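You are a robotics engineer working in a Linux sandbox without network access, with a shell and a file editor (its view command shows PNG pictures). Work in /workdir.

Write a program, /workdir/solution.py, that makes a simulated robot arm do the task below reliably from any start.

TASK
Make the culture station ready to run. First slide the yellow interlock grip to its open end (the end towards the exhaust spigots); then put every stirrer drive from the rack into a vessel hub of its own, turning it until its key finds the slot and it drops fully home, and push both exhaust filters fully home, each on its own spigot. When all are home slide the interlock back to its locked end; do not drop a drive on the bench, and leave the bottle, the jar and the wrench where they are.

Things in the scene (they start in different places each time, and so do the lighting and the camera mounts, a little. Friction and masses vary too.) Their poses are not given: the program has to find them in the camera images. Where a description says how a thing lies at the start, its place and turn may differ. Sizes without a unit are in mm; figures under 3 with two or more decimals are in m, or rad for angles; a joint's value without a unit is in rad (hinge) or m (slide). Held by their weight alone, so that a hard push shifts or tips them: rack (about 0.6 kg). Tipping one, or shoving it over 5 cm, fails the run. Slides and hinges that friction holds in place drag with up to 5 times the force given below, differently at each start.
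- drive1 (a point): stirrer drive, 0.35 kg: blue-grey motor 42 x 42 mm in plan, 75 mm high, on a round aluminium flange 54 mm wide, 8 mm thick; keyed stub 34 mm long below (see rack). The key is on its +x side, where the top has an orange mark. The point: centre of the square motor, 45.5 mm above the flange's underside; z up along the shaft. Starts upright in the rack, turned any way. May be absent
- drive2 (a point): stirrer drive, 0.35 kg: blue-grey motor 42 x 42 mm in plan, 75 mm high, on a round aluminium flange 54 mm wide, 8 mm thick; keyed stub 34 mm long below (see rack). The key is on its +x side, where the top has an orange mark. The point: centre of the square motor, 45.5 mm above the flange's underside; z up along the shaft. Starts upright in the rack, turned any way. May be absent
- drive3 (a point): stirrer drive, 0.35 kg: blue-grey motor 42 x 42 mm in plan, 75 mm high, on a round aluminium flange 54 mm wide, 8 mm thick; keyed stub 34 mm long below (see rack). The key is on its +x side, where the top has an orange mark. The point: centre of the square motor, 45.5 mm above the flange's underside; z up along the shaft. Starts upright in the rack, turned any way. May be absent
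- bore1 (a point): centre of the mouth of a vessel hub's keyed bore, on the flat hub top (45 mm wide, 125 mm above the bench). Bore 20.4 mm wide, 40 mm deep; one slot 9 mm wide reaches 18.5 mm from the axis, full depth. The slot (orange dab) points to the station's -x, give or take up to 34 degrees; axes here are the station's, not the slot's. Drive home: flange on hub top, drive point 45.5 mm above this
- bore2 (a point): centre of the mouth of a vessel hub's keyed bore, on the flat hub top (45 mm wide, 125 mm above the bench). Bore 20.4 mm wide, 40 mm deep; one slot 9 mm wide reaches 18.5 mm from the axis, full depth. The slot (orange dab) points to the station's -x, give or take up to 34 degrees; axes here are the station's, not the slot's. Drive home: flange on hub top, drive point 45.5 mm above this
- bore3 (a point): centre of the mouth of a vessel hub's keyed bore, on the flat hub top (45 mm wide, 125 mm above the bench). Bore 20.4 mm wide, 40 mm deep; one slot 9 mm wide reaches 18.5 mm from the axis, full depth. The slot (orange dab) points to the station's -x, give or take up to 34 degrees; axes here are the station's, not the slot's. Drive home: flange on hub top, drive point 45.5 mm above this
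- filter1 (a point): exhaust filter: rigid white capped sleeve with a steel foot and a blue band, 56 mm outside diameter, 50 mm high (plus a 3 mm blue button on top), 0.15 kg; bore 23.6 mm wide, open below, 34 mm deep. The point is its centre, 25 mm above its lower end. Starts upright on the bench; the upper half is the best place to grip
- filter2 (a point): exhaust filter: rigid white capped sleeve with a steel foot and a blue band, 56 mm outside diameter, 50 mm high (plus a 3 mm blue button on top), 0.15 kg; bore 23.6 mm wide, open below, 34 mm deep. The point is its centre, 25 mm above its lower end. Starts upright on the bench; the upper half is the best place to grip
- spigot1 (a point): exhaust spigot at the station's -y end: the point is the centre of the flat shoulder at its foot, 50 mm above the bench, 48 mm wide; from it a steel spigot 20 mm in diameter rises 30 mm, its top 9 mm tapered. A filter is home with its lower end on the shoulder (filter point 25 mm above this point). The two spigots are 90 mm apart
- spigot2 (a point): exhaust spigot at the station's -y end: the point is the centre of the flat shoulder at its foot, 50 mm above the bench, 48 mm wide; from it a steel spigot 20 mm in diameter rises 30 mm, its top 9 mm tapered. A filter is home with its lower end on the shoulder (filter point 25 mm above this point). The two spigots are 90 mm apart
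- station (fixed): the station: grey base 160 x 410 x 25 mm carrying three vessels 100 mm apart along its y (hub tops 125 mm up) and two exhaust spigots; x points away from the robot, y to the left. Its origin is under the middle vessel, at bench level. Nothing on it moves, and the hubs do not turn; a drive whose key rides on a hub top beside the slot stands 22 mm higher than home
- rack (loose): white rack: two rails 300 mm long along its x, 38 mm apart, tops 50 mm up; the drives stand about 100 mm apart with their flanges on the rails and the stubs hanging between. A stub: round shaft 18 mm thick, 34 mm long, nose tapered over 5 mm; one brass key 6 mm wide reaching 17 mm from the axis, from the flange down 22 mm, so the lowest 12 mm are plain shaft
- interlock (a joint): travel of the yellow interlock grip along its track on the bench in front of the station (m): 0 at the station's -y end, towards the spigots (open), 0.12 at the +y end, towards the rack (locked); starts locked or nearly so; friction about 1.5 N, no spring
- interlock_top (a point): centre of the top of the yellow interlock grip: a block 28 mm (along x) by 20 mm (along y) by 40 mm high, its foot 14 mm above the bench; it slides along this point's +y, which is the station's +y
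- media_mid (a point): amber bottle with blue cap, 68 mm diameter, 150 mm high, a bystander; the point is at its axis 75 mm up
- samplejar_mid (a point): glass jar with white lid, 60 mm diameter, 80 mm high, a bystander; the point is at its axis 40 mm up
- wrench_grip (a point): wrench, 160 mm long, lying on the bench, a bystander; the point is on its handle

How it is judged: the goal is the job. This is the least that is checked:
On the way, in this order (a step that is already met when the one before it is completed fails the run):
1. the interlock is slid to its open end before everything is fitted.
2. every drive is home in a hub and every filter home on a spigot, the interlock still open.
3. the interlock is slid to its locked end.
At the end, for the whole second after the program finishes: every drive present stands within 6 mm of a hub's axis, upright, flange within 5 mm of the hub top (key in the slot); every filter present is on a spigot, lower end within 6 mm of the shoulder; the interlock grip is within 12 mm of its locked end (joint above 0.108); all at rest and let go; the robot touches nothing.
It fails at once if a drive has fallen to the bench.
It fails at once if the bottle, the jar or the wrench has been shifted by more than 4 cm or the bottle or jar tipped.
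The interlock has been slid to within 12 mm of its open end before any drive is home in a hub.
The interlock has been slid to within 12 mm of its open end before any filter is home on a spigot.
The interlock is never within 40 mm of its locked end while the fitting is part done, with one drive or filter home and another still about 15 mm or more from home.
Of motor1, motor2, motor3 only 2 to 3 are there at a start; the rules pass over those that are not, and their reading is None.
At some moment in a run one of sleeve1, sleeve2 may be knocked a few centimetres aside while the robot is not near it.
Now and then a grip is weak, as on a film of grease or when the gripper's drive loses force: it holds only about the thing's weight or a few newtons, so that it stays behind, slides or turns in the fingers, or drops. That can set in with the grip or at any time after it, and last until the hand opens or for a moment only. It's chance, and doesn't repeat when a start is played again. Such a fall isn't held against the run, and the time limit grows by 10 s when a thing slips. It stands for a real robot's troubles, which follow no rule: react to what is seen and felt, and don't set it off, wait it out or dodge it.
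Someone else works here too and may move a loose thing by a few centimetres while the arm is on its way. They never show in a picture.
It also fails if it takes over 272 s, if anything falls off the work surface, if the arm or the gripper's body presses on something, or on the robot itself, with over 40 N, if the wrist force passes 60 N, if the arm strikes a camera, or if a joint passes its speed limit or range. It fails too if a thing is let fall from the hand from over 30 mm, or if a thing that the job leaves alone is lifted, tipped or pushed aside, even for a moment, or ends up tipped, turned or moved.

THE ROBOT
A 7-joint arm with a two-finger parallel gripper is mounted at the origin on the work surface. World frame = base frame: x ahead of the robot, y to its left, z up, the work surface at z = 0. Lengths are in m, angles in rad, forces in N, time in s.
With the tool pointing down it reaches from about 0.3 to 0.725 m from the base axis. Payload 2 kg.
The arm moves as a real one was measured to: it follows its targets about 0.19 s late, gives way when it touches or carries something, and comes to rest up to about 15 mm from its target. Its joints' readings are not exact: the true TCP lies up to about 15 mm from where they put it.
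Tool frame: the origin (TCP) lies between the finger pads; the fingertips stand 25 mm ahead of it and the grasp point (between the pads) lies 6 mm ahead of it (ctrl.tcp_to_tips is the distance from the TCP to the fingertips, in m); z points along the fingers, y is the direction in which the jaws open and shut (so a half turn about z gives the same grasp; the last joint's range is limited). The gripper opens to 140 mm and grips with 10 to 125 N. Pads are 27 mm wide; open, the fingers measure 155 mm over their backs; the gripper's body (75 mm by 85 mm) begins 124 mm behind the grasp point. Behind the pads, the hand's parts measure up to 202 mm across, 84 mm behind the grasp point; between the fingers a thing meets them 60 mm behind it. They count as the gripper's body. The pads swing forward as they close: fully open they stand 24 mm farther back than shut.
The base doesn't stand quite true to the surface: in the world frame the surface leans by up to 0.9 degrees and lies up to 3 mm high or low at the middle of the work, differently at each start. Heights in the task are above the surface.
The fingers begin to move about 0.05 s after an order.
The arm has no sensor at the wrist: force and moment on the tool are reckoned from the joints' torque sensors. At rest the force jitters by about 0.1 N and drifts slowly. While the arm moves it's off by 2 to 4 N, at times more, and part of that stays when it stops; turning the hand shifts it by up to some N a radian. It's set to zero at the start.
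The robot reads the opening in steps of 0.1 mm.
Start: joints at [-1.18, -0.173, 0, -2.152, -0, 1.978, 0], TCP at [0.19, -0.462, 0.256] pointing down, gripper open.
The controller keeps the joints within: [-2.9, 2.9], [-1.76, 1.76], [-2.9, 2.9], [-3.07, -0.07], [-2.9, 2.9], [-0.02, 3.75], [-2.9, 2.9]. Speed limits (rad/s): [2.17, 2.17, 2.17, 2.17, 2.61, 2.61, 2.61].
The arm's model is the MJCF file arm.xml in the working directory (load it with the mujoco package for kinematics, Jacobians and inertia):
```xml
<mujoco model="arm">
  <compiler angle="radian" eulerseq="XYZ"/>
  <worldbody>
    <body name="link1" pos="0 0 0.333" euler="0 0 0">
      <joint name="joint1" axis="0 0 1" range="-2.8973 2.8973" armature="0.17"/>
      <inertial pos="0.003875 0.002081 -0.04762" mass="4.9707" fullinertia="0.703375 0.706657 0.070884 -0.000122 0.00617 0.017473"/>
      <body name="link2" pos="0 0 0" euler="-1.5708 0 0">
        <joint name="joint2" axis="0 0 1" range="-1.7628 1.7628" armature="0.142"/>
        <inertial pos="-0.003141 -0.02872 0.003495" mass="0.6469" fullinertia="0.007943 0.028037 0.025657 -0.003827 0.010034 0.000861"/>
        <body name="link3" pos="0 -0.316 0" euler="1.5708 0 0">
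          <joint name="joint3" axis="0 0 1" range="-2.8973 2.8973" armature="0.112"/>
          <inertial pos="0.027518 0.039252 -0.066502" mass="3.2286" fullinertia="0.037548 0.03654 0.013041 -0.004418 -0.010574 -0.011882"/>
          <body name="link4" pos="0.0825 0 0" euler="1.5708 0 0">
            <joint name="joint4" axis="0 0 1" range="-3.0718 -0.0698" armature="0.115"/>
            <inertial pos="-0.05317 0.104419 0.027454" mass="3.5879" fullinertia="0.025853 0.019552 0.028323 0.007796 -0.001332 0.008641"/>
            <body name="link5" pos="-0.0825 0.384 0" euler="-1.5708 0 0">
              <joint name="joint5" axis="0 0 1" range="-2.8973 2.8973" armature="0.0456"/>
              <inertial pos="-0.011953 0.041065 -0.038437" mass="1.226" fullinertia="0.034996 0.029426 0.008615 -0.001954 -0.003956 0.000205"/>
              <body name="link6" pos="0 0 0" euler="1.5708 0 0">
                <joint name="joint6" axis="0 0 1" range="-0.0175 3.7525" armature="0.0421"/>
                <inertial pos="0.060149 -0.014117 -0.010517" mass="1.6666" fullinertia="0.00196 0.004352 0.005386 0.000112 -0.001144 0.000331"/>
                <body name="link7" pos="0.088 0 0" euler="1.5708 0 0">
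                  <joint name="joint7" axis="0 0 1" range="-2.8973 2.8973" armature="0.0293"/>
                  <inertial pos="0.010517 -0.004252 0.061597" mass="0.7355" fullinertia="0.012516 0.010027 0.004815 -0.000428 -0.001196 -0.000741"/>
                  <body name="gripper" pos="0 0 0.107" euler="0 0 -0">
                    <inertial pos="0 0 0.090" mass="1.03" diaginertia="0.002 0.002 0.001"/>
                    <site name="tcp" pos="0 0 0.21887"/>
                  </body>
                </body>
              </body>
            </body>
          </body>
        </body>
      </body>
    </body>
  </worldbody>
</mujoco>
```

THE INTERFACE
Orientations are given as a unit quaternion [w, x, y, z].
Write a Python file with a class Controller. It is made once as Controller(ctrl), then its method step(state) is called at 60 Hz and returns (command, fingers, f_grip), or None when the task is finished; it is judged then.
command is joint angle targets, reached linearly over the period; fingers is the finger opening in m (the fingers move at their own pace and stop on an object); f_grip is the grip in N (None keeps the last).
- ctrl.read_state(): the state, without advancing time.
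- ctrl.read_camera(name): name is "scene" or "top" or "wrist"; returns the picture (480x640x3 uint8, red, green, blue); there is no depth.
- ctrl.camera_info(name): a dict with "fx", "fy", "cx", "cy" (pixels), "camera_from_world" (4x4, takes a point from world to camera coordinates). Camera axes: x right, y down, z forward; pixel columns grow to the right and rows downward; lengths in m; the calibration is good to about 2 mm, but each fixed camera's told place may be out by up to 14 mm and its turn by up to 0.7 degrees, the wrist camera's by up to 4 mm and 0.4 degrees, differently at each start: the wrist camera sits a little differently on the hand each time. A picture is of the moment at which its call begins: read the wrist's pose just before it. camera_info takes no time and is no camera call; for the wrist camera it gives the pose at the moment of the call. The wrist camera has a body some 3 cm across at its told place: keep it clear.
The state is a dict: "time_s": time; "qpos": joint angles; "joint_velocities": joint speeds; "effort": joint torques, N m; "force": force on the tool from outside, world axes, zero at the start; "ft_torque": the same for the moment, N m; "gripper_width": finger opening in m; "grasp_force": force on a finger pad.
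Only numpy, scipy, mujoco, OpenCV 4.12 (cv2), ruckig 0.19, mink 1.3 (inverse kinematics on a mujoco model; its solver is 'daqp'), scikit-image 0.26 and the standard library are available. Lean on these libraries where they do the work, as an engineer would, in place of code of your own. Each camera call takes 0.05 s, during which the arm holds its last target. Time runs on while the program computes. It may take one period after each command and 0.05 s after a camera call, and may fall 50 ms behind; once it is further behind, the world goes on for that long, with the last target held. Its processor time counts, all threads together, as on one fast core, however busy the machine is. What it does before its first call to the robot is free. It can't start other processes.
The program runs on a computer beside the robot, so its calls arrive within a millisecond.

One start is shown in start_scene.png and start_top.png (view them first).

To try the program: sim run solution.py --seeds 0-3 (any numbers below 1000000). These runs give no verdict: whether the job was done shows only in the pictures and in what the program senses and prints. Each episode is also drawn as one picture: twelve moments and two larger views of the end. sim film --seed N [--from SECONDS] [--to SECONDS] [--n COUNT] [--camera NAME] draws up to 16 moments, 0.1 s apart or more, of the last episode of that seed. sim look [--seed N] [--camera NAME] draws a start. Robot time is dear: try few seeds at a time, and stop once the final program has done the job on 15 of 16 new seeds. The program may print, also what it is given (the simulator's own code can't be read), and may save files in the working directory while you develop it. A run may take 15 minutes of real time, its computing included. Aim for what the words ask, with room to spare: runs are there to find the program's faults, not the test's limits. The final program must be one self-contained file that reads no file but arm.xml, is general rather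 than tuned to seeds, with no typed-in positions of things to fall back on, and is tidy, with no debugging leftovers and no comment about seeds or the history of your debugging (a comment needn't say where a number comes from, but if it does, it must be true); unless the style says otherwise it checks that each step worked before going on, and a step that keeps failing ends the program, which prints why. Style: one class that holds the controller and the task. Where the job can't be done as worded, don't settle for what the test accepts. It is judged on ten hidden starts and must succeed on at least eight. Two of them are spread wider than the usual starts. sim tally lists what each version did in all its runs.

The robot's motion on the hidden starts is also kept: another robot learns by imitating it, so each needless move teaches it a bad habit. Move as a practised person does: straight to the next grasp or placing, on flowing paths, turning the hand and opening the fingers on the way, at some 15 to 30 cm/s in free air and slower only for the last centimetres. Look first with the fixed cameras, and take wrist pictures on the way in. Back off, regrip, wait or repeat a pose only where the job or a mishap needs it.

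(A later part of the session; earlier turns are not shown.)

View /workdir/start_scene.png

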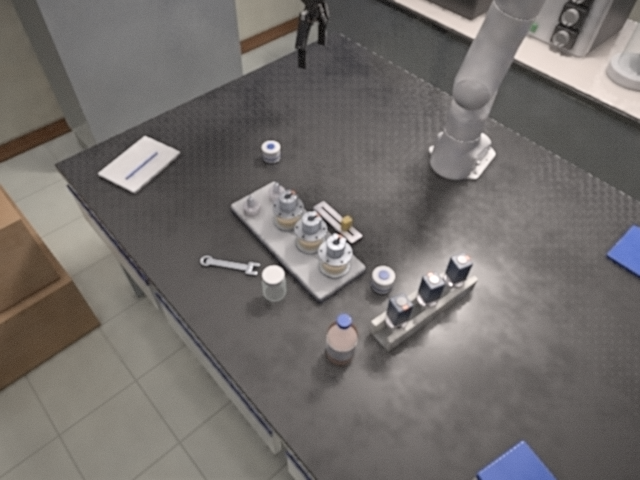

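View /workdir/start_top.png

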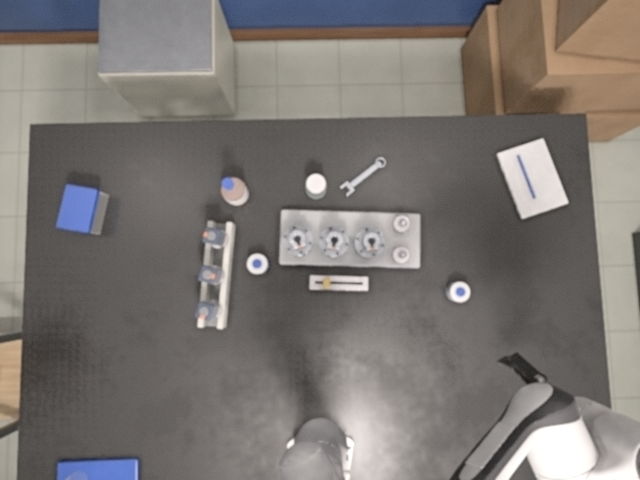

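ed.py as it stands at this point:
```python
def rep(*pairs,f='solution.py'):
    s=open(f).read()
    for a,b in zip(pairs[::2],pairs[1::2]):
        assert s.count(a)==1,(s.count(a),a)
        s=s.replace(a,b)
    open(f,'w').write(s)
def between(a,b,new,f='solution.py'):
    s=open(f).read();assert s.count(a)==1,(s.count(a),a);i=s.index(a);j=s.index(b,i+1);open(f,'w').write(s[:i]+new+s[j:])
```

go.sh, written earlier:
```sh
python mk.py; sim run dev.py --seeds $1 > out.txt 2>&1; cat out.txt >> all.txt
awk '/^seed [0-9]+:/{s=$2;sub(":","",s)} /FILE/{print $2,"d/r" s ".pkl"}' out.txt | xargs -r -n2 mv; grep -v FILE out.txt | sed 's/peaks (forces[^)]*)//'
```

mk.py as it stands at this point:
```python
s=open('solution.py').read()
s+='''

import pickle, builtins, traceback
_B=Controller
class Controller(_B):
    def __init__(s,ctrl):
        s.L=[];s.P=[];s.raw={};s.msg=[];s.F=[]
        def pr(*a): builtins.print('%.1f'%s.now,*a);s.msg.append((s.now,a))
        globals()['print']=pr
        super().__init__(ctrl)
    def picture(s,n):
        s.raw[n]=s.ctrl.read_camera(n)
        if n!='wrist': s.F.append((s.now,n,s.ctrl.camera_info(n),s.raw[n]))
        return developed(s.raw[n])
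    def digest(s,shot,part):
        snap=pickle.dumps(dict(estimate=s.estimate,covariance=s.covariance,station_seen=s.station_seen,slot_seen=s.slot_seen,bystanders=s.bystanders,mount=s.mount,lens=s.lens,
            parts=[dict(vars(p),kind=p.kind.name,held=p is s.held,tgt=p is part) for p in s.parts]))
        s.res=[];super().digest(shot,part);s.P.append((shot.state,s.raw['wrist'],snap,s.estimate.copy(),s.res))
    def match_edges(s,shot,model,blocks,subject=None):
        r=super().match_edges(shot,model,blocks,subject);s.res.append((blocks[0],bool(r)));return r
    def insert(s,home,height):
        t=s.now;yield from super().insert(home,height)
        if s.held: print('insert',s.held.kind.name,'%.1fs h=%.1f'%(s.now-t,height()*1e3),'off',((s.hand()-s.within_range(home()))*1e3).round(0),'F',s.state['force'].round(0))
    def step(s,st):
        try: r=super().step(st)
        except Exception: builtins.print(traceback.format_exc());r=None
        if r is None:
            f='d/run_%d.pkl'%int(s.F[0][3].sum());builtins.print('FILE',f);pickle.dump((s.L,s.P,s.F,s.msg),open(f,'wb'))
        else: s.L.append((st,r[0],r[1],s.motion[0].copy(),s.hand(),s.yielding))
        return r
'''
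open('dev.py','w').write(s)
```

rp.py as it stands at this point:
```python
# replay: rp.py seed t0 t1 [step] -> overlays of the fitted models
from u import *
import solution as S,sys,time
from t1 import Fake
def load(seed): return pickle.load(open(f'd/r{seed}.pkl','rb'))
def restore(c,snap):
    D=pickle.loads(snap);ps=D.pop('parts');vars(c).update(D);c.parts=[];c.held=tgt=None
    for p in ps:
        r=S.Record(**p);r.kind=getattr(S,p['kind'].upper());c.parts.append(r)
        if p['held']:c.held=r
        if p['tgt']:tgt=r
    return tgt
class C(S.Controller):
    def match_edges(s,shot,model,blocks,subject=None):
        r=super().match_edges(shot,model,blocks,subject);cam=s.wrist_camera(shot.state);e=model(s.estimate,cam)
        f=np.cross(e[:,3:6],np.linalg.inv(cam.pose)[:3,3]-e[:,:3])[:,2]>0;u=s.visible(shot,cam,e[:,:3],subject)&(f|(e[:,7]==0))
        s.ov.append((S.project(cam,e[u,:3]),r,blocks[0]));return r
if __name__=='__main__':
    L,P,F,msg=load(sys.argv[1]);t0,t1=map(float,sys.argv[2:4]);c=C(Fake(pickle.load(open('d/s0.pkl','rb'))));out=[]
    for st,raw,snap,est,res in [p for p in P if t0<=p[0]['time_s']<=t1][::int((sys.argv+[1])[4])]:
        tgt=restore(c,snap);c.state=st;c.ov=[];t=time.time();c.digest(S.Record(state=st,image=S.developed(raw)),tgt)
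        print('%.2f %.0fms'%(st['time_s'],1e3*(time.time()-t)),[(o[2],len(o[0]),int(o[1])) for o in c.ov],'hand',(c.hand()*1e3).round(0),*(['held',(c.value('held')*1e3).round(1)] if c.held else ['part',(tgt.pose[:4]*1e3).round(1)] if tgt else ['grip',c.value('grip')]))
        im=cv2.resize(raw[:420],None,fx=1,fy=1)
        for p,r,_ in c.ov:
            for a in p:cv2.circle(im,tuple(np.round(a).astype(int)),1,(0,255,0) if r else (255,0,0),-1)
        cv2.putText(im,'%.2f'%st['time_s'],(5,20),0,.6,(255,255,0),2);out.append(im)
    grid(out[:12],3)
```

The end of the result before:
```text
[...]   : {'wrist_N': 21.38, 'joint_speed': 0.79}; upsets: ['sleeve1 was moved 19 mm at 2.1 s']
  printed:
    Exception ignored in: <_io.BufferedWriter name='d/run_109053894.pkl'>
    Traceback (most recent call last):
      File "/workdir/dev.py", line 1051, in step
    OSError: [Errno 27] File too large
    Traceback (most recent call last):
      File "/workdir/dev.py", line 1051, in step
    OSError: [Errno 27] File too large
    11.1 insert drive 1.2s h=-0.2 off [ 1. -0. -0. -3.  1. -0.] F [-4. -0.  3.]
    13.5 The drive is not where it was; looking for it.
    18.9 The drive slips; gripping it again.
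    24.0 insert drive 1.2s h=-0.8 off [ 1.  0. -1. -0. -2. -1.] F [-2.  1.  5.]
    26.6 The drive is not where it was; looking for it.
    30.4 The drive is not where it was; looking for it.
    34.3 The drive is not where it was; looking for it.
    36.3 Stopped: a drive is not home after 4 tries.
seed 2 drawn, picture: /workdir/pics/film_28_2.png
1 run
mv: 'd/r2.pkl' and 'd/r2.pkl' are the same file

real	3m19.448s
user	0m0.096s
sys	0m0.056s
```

```bash
cd /workdir; export OMP_NUM_THREADS=1 OPENBLAS_NUM_THREADS=1; ls -la d/run*; rm d/run*; wc -l solution.py; df -h . | tail -1; python - <<'E'
from ed import *
rep("pickle.dump((s.L,s.P,","pickle.dump((s.L,[(p[0],cv2.imencode('.jpg',p[1],[1,96,cv2.IMWRITE_JPEG_SAMPLING_FACTOR,cv2.IMWRITE_JPEG_SAMPLING_FACTOR_444])[1])+p[2:] for p in s.P],",f='mk.py')
rep("def load(seed): return pickle.load(open(f'd/r{seed}.pkl','rb'))","def load(seed):\n    L,P,F,M=pickle.load(open(f'd/r{seed}.pkl','rb'));return L,[(p[0],cv2.imdecode(p[1],1))+p[2:] for p in P],F,M",f='rp.py')
E
time sh go.sh 1-2
```

View /workdir/pics/film_28_2.png

```text
1023 solution.py
/dev/vda        252G  2.0G   80G   3% /
seed 1: ran (3.76 s, 0.16 s of it while the program computed)
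  : {'wrist_N': 2.25, 'joint_speed': 0.4}
  printed:
    2.5 Stopped: the wrist camera does not find the station.
seed 2: ran (56.91 s, 0.47 s of it while the program computed)
  : {'wrist_N': 14.4, 'joint_speed': 0.77}; upsets: ['sleeve1 was moved 19 mm at 2.1 s', 'sleeve2 knocked at 54.0 s']
  printed:
    7.9 The drive slips; gripping it again.
    12.9 insert drive 1.2s h=-0.9 off [ 1. -1. -1.  5. -2.  0.] F [-5.  1.  4.]
    15.3 The drive is not where it was; looking for it.
    23.3 insert drive 1.2s h=-0.6 off [ 1.  0. -1.  1. -1. -2.] F [-3. -1.  5.]
    25.8 The drive is not where it was; looking for it.
    29.5 The drive is not where it was; looking for it.
    38.0 insert drive 1.2s h=2.6 off [ 1.  1.  3.  1. -5.  2.] F [-3. -1.  7.]
    45.0 insert filter 1.9s h=0.5 off [ 2. -1.  0. -1. -9.  1.] F [-1.  0.  2.]
    50.3 insert filter 1.6s h=0.5 off [ 0. -2.  0. -5. -6.  3.] F [-1.  0.  3.]
    55.3 Done: 5 parts are home and the interlock is locked.
seed 1 drawn, picture: /workdir/pics/film_30_1.png
seed 2 drawn, picture: /workdir/pics/film_30_2.png
2 run
ls: cannot access 'd/run*': No such file or directory
rm: cannot remove 'd/run*': No such file or directory

real	3m47.463s
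user	0m0.095s
sys	0m0.044s
```

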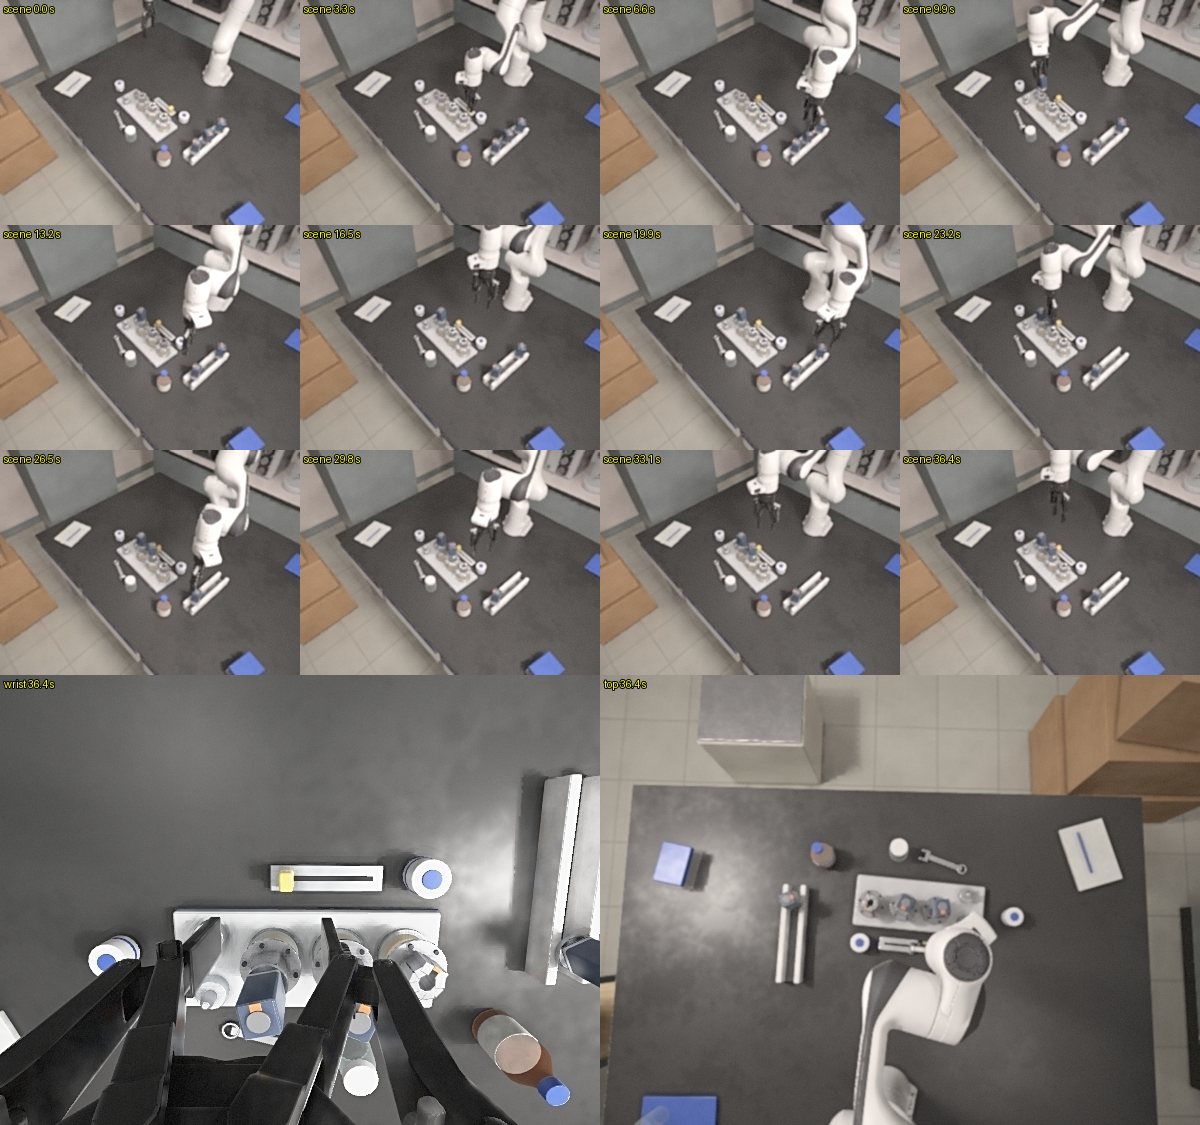

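```bash
cd /workdir; export OMP_NUM_THREADS=1 OPENBLAS_NUM_THREADS=1; python rp.py 1 0 5; cp pics/a.png pics/c.png; python rp.py 2 0 60; python rp.py 2 5.5 11 >/dev/null;  cp pics/a.png pics/b.png;python rp.py 2 11 16.5 >/dev/null
```

View /workdir/pics/b.png

View /workdir/pics/a.png

View /workdir/pics/c.png

```text
0.28 8ms [] hand [ -463.  -509.   256. -1274.    -1.     0.] grip [0.0192]
0.81 4ms [] hand [ -410.  -447.   256. -1074.     1.    -0.] grip [0.0192]
1.32 4ms [] hand [-324. -302.  256. -762.   -2.   -1.] grip [0.0192]
1.86 4ms [] hand [-232. -153.  202. -436.    0.   -1.] grip [0.0192]
2.39 4ms [] hand [-141.   -7.  133. -108.   -3.    1.] grip [0.0192]
0.28 15ms [] hand [ -344.  -449.   256. -1099.    -1.    -0.] grip [0.0394]
0.81 8ms [] hand [-304. -387.  256. -912.    2.   -0.] grip [0.0394]
1.32 38ms [('slots', 70, 1)] hand [-235. -230.  245. -590.   -3.    2.] grip [0.0388]
1.86 26ms [('slots', 18, 1)] hand [-182.  -94.  173. -328.    2.   -4.] grip [0.0387]
2.31 25ms [('slots', 23, 1)] hand [-128.   18.  125.  -73.   -3.   -3.] grip [0.0388]
2.67 27ms [('slots', 29, 1)] hand [-113.   37.   87.    6.    2.   -0.] grip [0.039]
4.79 31ms [('slots', 19, 1)] hand [-115.  -82.   54.   -2.   -3.   -0.] grip [-0.0805]
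5.33 32ms [('slots', 41, 1)] hand [-112.  -40.  165.  -71.   -2.    4.] part [-105.1  342.5   50.  1147.2]
5.84 28ms [('slots', 22, 1)] hand [-111.  103.  196. -192.    2.    2.] part [-105.1  342.5   50.  1147.2]
6.36 31ms [('slots', 0, 0), ('part', 40, 1)] hand [-109.  248.  195. -311.    1.   -4.] part [-107.4  335.5   50.6 1140.8]
6.72 32ms [('slots', 0, 0), ('part', 47, 1)] hand [-107.  333.  190. -378.   -0.   -2.] part [-107.5  335.3   50.5 1154. ]
7.84 19ms [('slots', 0, 0), ('held', 12, 0)] hand [-105.  336.  127. -418.   -5.    2.] held [  6.3   0.  -89.8   0.    3.9   0. ]
8.28 33ms [('slots', 0, 0), ('part', 47, 1)] hand [-104.  337.  158. -418.   -8.    8.] part [-106.1  336.5   50.1 1163.4]
8.64 37ms [('slots', 0, 0), ('part', 47, 1)] hand [-105.  336.  170. -413.   -1.   -2.] part [-105.9  336.9   49.9 1153.9]
9.62 20ms [('slots', 0, 0), ('held', 11, 0)] hand [-104.  336.  125. -420.   -4.    1.] held [ -2.2   0.  -60.5   0.    3.2   0. ]
10.16 28ms [('slots', 30, 1), ('held', 11, 0)] hand [ -87.  298.  232. -224.   -3.    5.] held [ -2.2   0.  -60.5   0.    3.2   0. ]
10.68 39ms [('slots', 149, 1), ('held', 11, 0)] hand [-60. 153. 254. 468.  -0.   0.] held [ -2.2   0.  -60.5   0.    3.2   0. ]
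11.19 36ms [('slots', 121, 1), ('held', 11, 0)] hand [ -30.    7.  255. 1160.   -4.   -3.] held [ -2.2   0.  -60.5   0.    3.2   0. ]
11.56 31ms [('slots', 61, 1), ('held', 11, 0)] hand [ -11.  -84.  253. 1623.   -4.    0.] held [ -2.2   0.  -60.5   0.    3.2   0. ]
12.81 31ms [('slots', 36, 1), ('held', 11, 0)] hand [   0.  -99.  185. 1724.   -5.    0.] held [ -2.2   0.  -60.5   0.    3.2   0. ]
13.39 31ms [('slots', 38, 1)] hand [   2.  -98.  214. 1725.   -6.   -1.] part [  -11.8   341.9    50.  -1047.2]
13.93 37ms [('slots', 110, 1)] hand [  -2.  -35.  269. 1800.   -9.    2.] part [  -11.8   341.9    50.  -1047.2]
14.44 40ms [('slots', 193, 1)] hand [  -5.  110.  271. 1899.   -8.   -3.] part [  -11.8   341.9    50.  -1047.2]
14.96 28ms [('slots', 94, 1), ('part', 4, 0)] hand [  -9.  252.  232. 1999.   -3.   -0.] part [  -11.8   341.9    50.  -1047.2]
15.24 27ms [('slots', 22, 1), ('part', 40, 1)] hand [ -11.  323.  202. 2054.   -0.   -0.] part [  -15.2   339.1    49.7 -1017.6]
15.78 15ms [('slots', 59, 1)] hand [ -23.  287.  249. 1861.   -1.   -9.] grip [-0.0797]
16.31 26ms [('slots', 194, 1)] hand [ -58.  143.  320. 1121.    2.   -1.] grip [-0.0797]
16.84 22ms [('slots', 105, 1)] hand [-92.  -6. 320. 374.   2.  -2.] grip [-0.0797]
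17.44 29ms [('slots', 56, 1)] hand [-115.  -80.  304.    1.   -2.   -6.] part [ -210.5   334.2    50.  -2456.2]
17.98 28ms [('slots', 49, 1), ('part', 32, 1)] hand [-142.   12.  305.  184.   -2.   -7.] part [ -211.7   332.8    50.1 -2339.6]
18.49 28ms [('slots', 51, 1), ('part', 27, 1)] hand [-168.  155.  272.  384.    2.   -4.] part [ -211.6   331.8    49.7 -2384.2]
19.01 29ms [('slots', 27, 1), ('part', 27, 1)] hand [-197.  297.  212.  611.   -2.    0.] part [ -211.2   332.8    49.7 -2422.6]
19.38 20ms [('slots', 3, 0), ('part', 47, 1)] hand [-211.  332.  175.  728.    1.    1.] part [ -211.1   332.8    49.5 -2420.6]
20.41 13ms [('slots', 0, 0), ('held', 13, 0)] hand [-210.  333.  125.  719.   -1.    1.] held [ -0.9   0.  -59.4   0.    1.3  -0. ]
20.94 20ms [('slots', 69, 1), ('held', 13, 0)] hand [-176.  294.  233.  541.   -4.    2.] held [ -0.9   0.  -59.4   0.    1.3   0. ]
21.48 20ms [('slots', 48, 1), ('held', 13, 0)] hand [-94. 145. 254.  97.   2.  -1.] held [ -0.9   0.  -59.4   0.    1.3   0. ]
21.98 21ms [('slots', 108, 1), ('held', 13, 0)] hand [ -15.   14.  253. -319.   -3.   -1.] held [ -0.9   0.  -59.4   0.    1.3   0. ]
23.23 21ms [('slots', 135, 1), ('held', 13, 0)] hand [   2.   -0.  184. -396.   -2.   -2.] held [ -0.9   0.  -59.4   0.    1.3   0. ]
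23.81 20ms [('slots', 137, 1)] hand [   4.   -0.  213. -396.   -4.   -1.] part [  -10.3   341.9    50.  -1147.2]
24.34 28ms [('slots', 125, 1), ('part', 40, 1)] hand [ -1.  56. 270. -81.  -1.  -1.] part [  -15.7   337.8    49.5 -1093.9]
24.88 20ms [('slots', 119, 1)] hand [ -4. 160. 262. 720.  -1.  -1.] part [  -10.3   341.9    50.  -1147.2]
25.41 23ms [('slots', 58, 1), ('part', 0, 0)] hand [  -7.  266.  219. 1521.   -1.   -1.] part [  -10.3   341.9    50.  -1147.2]
25.69 23ms [('slots', 13, 0), ('part', 37, 0)] hand [  -9.  321.  199. 1895.   -1.   -0.] part [  -10.3   341.9    50.  -1147.2]
26.23 15ms [('slots', 55, 1)] hand [ -22.  285.  247. 1735.   -3.   -7.] grip [-0.0796]
26.74 17ms [('slots', 155, 1)] hand [ -57.  146.  320. 1071.    1.   -0.] grip [-0.0796]
27.26 16ms [('slots', 80, 1)] hand [-90.   2. 320. 401.   2.  -1.] grip [-0.0796]
27.86 20ms [('slots', 55, 1)] hand [-115.  -80.  304.    1.   -2.   -4.] part [  -10.3   341.9    50.  -1147.2]
28.39 23ms [('slots', 81, 1), ('part', 0, 0)] hand [-85.  15. 303. 454.   3.  -2.] part [  -10.3   341.9    50.  -1147.2]
28.93 20ms [('slots', 131, 1)] hand [ -57.  163.  275. 1144.    1.   -0.] part [  -10.3   341.9    50.  -1147.2]
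29.46 24ms [('slots', 13, 0), ('part', 38, 0)] hand [ -26.  310.  210. 1832.   -1.   -0.] part [  -10.3   341.9    50.  -1147.2]
29.98 15ms [('slots', 58, 1)] hand [ -36.  280.  253. 1703.   -7.   -8.] grip [-0.0796]
30.49 17ms [('slots', 154, 1)] hand [ -63.  143.  319. 1048.   -2.    4.] grip [-0.0796]
31.01 16ms [('slots', 75, 1)] hand [-94.  -0. 320. 383.   1.   4.] grip [-0.0796]
31.62 19ms [('slots', 56, 1)] hand [-115.  -78.  303.    0.   -2.   -0.] part [  -10.3   341.9    50.  -1147.2]
32.16 23ms [('slots', 80, 1), ('part', 0, 0)] hand [-86.  13. 303. 441.   1.   1.] part [  -10.3   341.9    50.  -1147.2]
32.69 20ms [('slots', 131, 1)] hand [ -58.  161.  275. 1131.   -2.    2.] part [  -10.3   341.9    50.  -1147.2]
33.23 20ms [('slots', 13, 0), ('part', 40, 1)] hand [ -27.  308.  211. 1820.   -5.    0.] part [  -13.7   338.1    49.7 -1104.8]
33.59 21ms [('slots', 4, 0), ('part', 47, 1)] hand [ -12.  341.  175. 2024.   -4.    3.] part [  -14.7   339.5    50.2 -1095.4]
34.62 13ms [('slots', 2, 0), ('held', 11, 0)] hand [ -13.  341.  125. 2048.   -3.   -1.] held [ -0.1   0.  -59.5  -0.    2.9   0. ]
35.14 18ms [('slots', 17, 1), ('held', 11, 0)] hand [ -11.  313.  230. 1867.   -5.   -1.] held [ -0.1   0.  -59.5   0.    2.9   0. ]
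35.66 20ms [('slots', 77, 1), ('held', 11, 0)] hand [  -9.  249.  253. 1107.   -2.    1.] held [ -0.1   0.  -59.5   0.    2.9   0. ]
36.19 20ms [('slots', 120, 1), ('held', 11, 0)] hand [ -5. 183. 254. 307.  -2.  -1.] held [ -0.1   0.  -59.5   0.    2.9   0. ]
36.71 18ms [('slots', 77, 1), ('held', 11, 0)] hand [  -2.  119.  248. -423.   -3.   -0.] held [ -0.1   0.  -59.5   0.    2.9   0. ]
37.96 21ms [('slots', 67, 1), ('held', 11, 0)] hand [   1.  101.  187. -526.   -8.    2.] held [ -0.1   0.  -59.5   0.    2.9   0. ]
38.56 28ms [('slots', 69, 1), ('part', 44, 1)] hand [   2.  101.  219. -527.   -9.    3.] part [-119.8  124.5    0.1    0. ]
39.08 26ms [('slots', 72, 1), ('part', 47, 1)] hand [ -54.  113.  264. -523.   -2.   -3.] part [-119.8  124.5    0.1   -0.2]
39.46 19ms [('slots', 10, 0), ('part', 44, 1)] hand [-120.  122.  211. -522.   -2.   -3.] part [-119.8  124.5    0.    -0.3]
39.83 19ms [('slots', 5, 0), ('part', 44, 1)] hand [-119.  122.  163. -523.   -5.   -1.] part [-119.8  124.5   -0.    -0.5]
40.21 21ms [('slots', 1, 0), ('part', 44, 1)] hand [-120.  123.  101. -522.   -3.   -2.] part [-119.8  124.4   -0.1   -0.7]
41.19 18ms [('slots', 0, 0), ('held', 17, 1)] hand [-118.  125.   55. -525.   -4.    3.] held [ -0.6  -0.  -41.3  -0.    2.4   0.2]
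41.73 18ms [('slots', 0, 0), ('held', 17, 1)] hand [-119.  126.  163. -523.   -2.    5.] held [ -0.5  -0.  -41.   -0.   -0.3  -0.2]
42.24 27ms [('slots', 76, 1), ('held', 17, 1)] hand [ -69.   49.  274. -519.   -2.    4.] held [ -0.4   0.  -41.   -0.   -3.1  -0.6]
42.76 27ms [('slots', 117, 1), ('held', 17, 1)] hand [  -0.  -96.  286. -510.   -1.    2.] held [ -0.3   0.  -41.3  -0.   -4.1  -0.6]
43.09 26ms [('slots', 101, 1), ('held', 17, 1)] hand [  45. -180.  275. -506.    2.    1.] held [ -0.1   0.  -41.   -0.1  -6.9  -0.9]
44.99 25ms [('slots', 30, 1), ('held', 17, 1)] hand [  62. -196.   91. -504.    1.    2.] held [ -0.    0.  -41.6  -0.1  -7.2  -1.1]
45.54 21ms [('slots', 34, 1), ('part', 5, 0)] hand [  63. -196.  110. -504.   -0.    2.] part [   6.7 -346.5    0.     0. ]
46.08 19ms [('slots', 40, 1)] hand [  35. -259.  158. -525.    4.    1.] part [   6.7 -346.5    0.     0. ]
46.38 26ms [('slots', 30, 1), ('part', 43, 1)] hand [  18. -331.  153. -537.   -2.    2.] part [   7.2 -346.8    0.4   -0. ]
46.74 27ms [('slots', 15, 1), ('part', 44, 1)] hand [   7. -346.  104. -545.    1.    2.] part [   7.3 -346.6    0.9   -0.3]
47.74 17ms [('slots', 6, 0), ('held', 17, 1)] hand [   9. -348.   57. -545.   -5.    1.] held [ -0.2   0.1 -41.4   0.    1.7  -0.8]
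48.26 26ms [('slots', 36, 1), ('held', 17, 1)] hand [  -5. -294.  161. -705.   -2.    3.] held [ -0.3   0.1 -40.8   0.    0.6  -1.2]
48.59 25ms [('slots', 67, 1), ('held', 17, 1)] hand [ -22. -210.  189. -874.    1.    2.] held [ -0.3   0.1 -40.5   0.   -0.5  -1.3]
50.21 24ms [('slots', 38, 1), ('held', 17, 1)] hand [ -30. -197.   91. -955.   -5.    4.] held [ -0.1   0.1 -40.7   0.   -0.8  -1.3]
51.17 15ms [('slots', 82, 1)] hand [ -29. -196.  203. -954.   -6.    6.] grip [-0.0797]
51.71 16ms [('slots', 112, 1)] hand [ -62. -153.  262. -643.   -1.    2.] grip [-0.0797]
52.12 18ms [('slots', 53, 1)] hand [-102.  -96.  194.  -79.   -0.   -0.] grip [-0.0797]
52.49 14ms [('slots', 32, 1)] hand [-116.  -81.  124.    4.   -3.   -2.] grip [-0.0797]
52.86 14ms [('slots', 22, 1)] hand [-116.  -82.   74.    3.    0.   -3.] grip [-0.0797]
54.86 13ms [('slots', 15, 1)] hand [-116.   41.   55.    1.    1.    0.] grip [0.0408]
```

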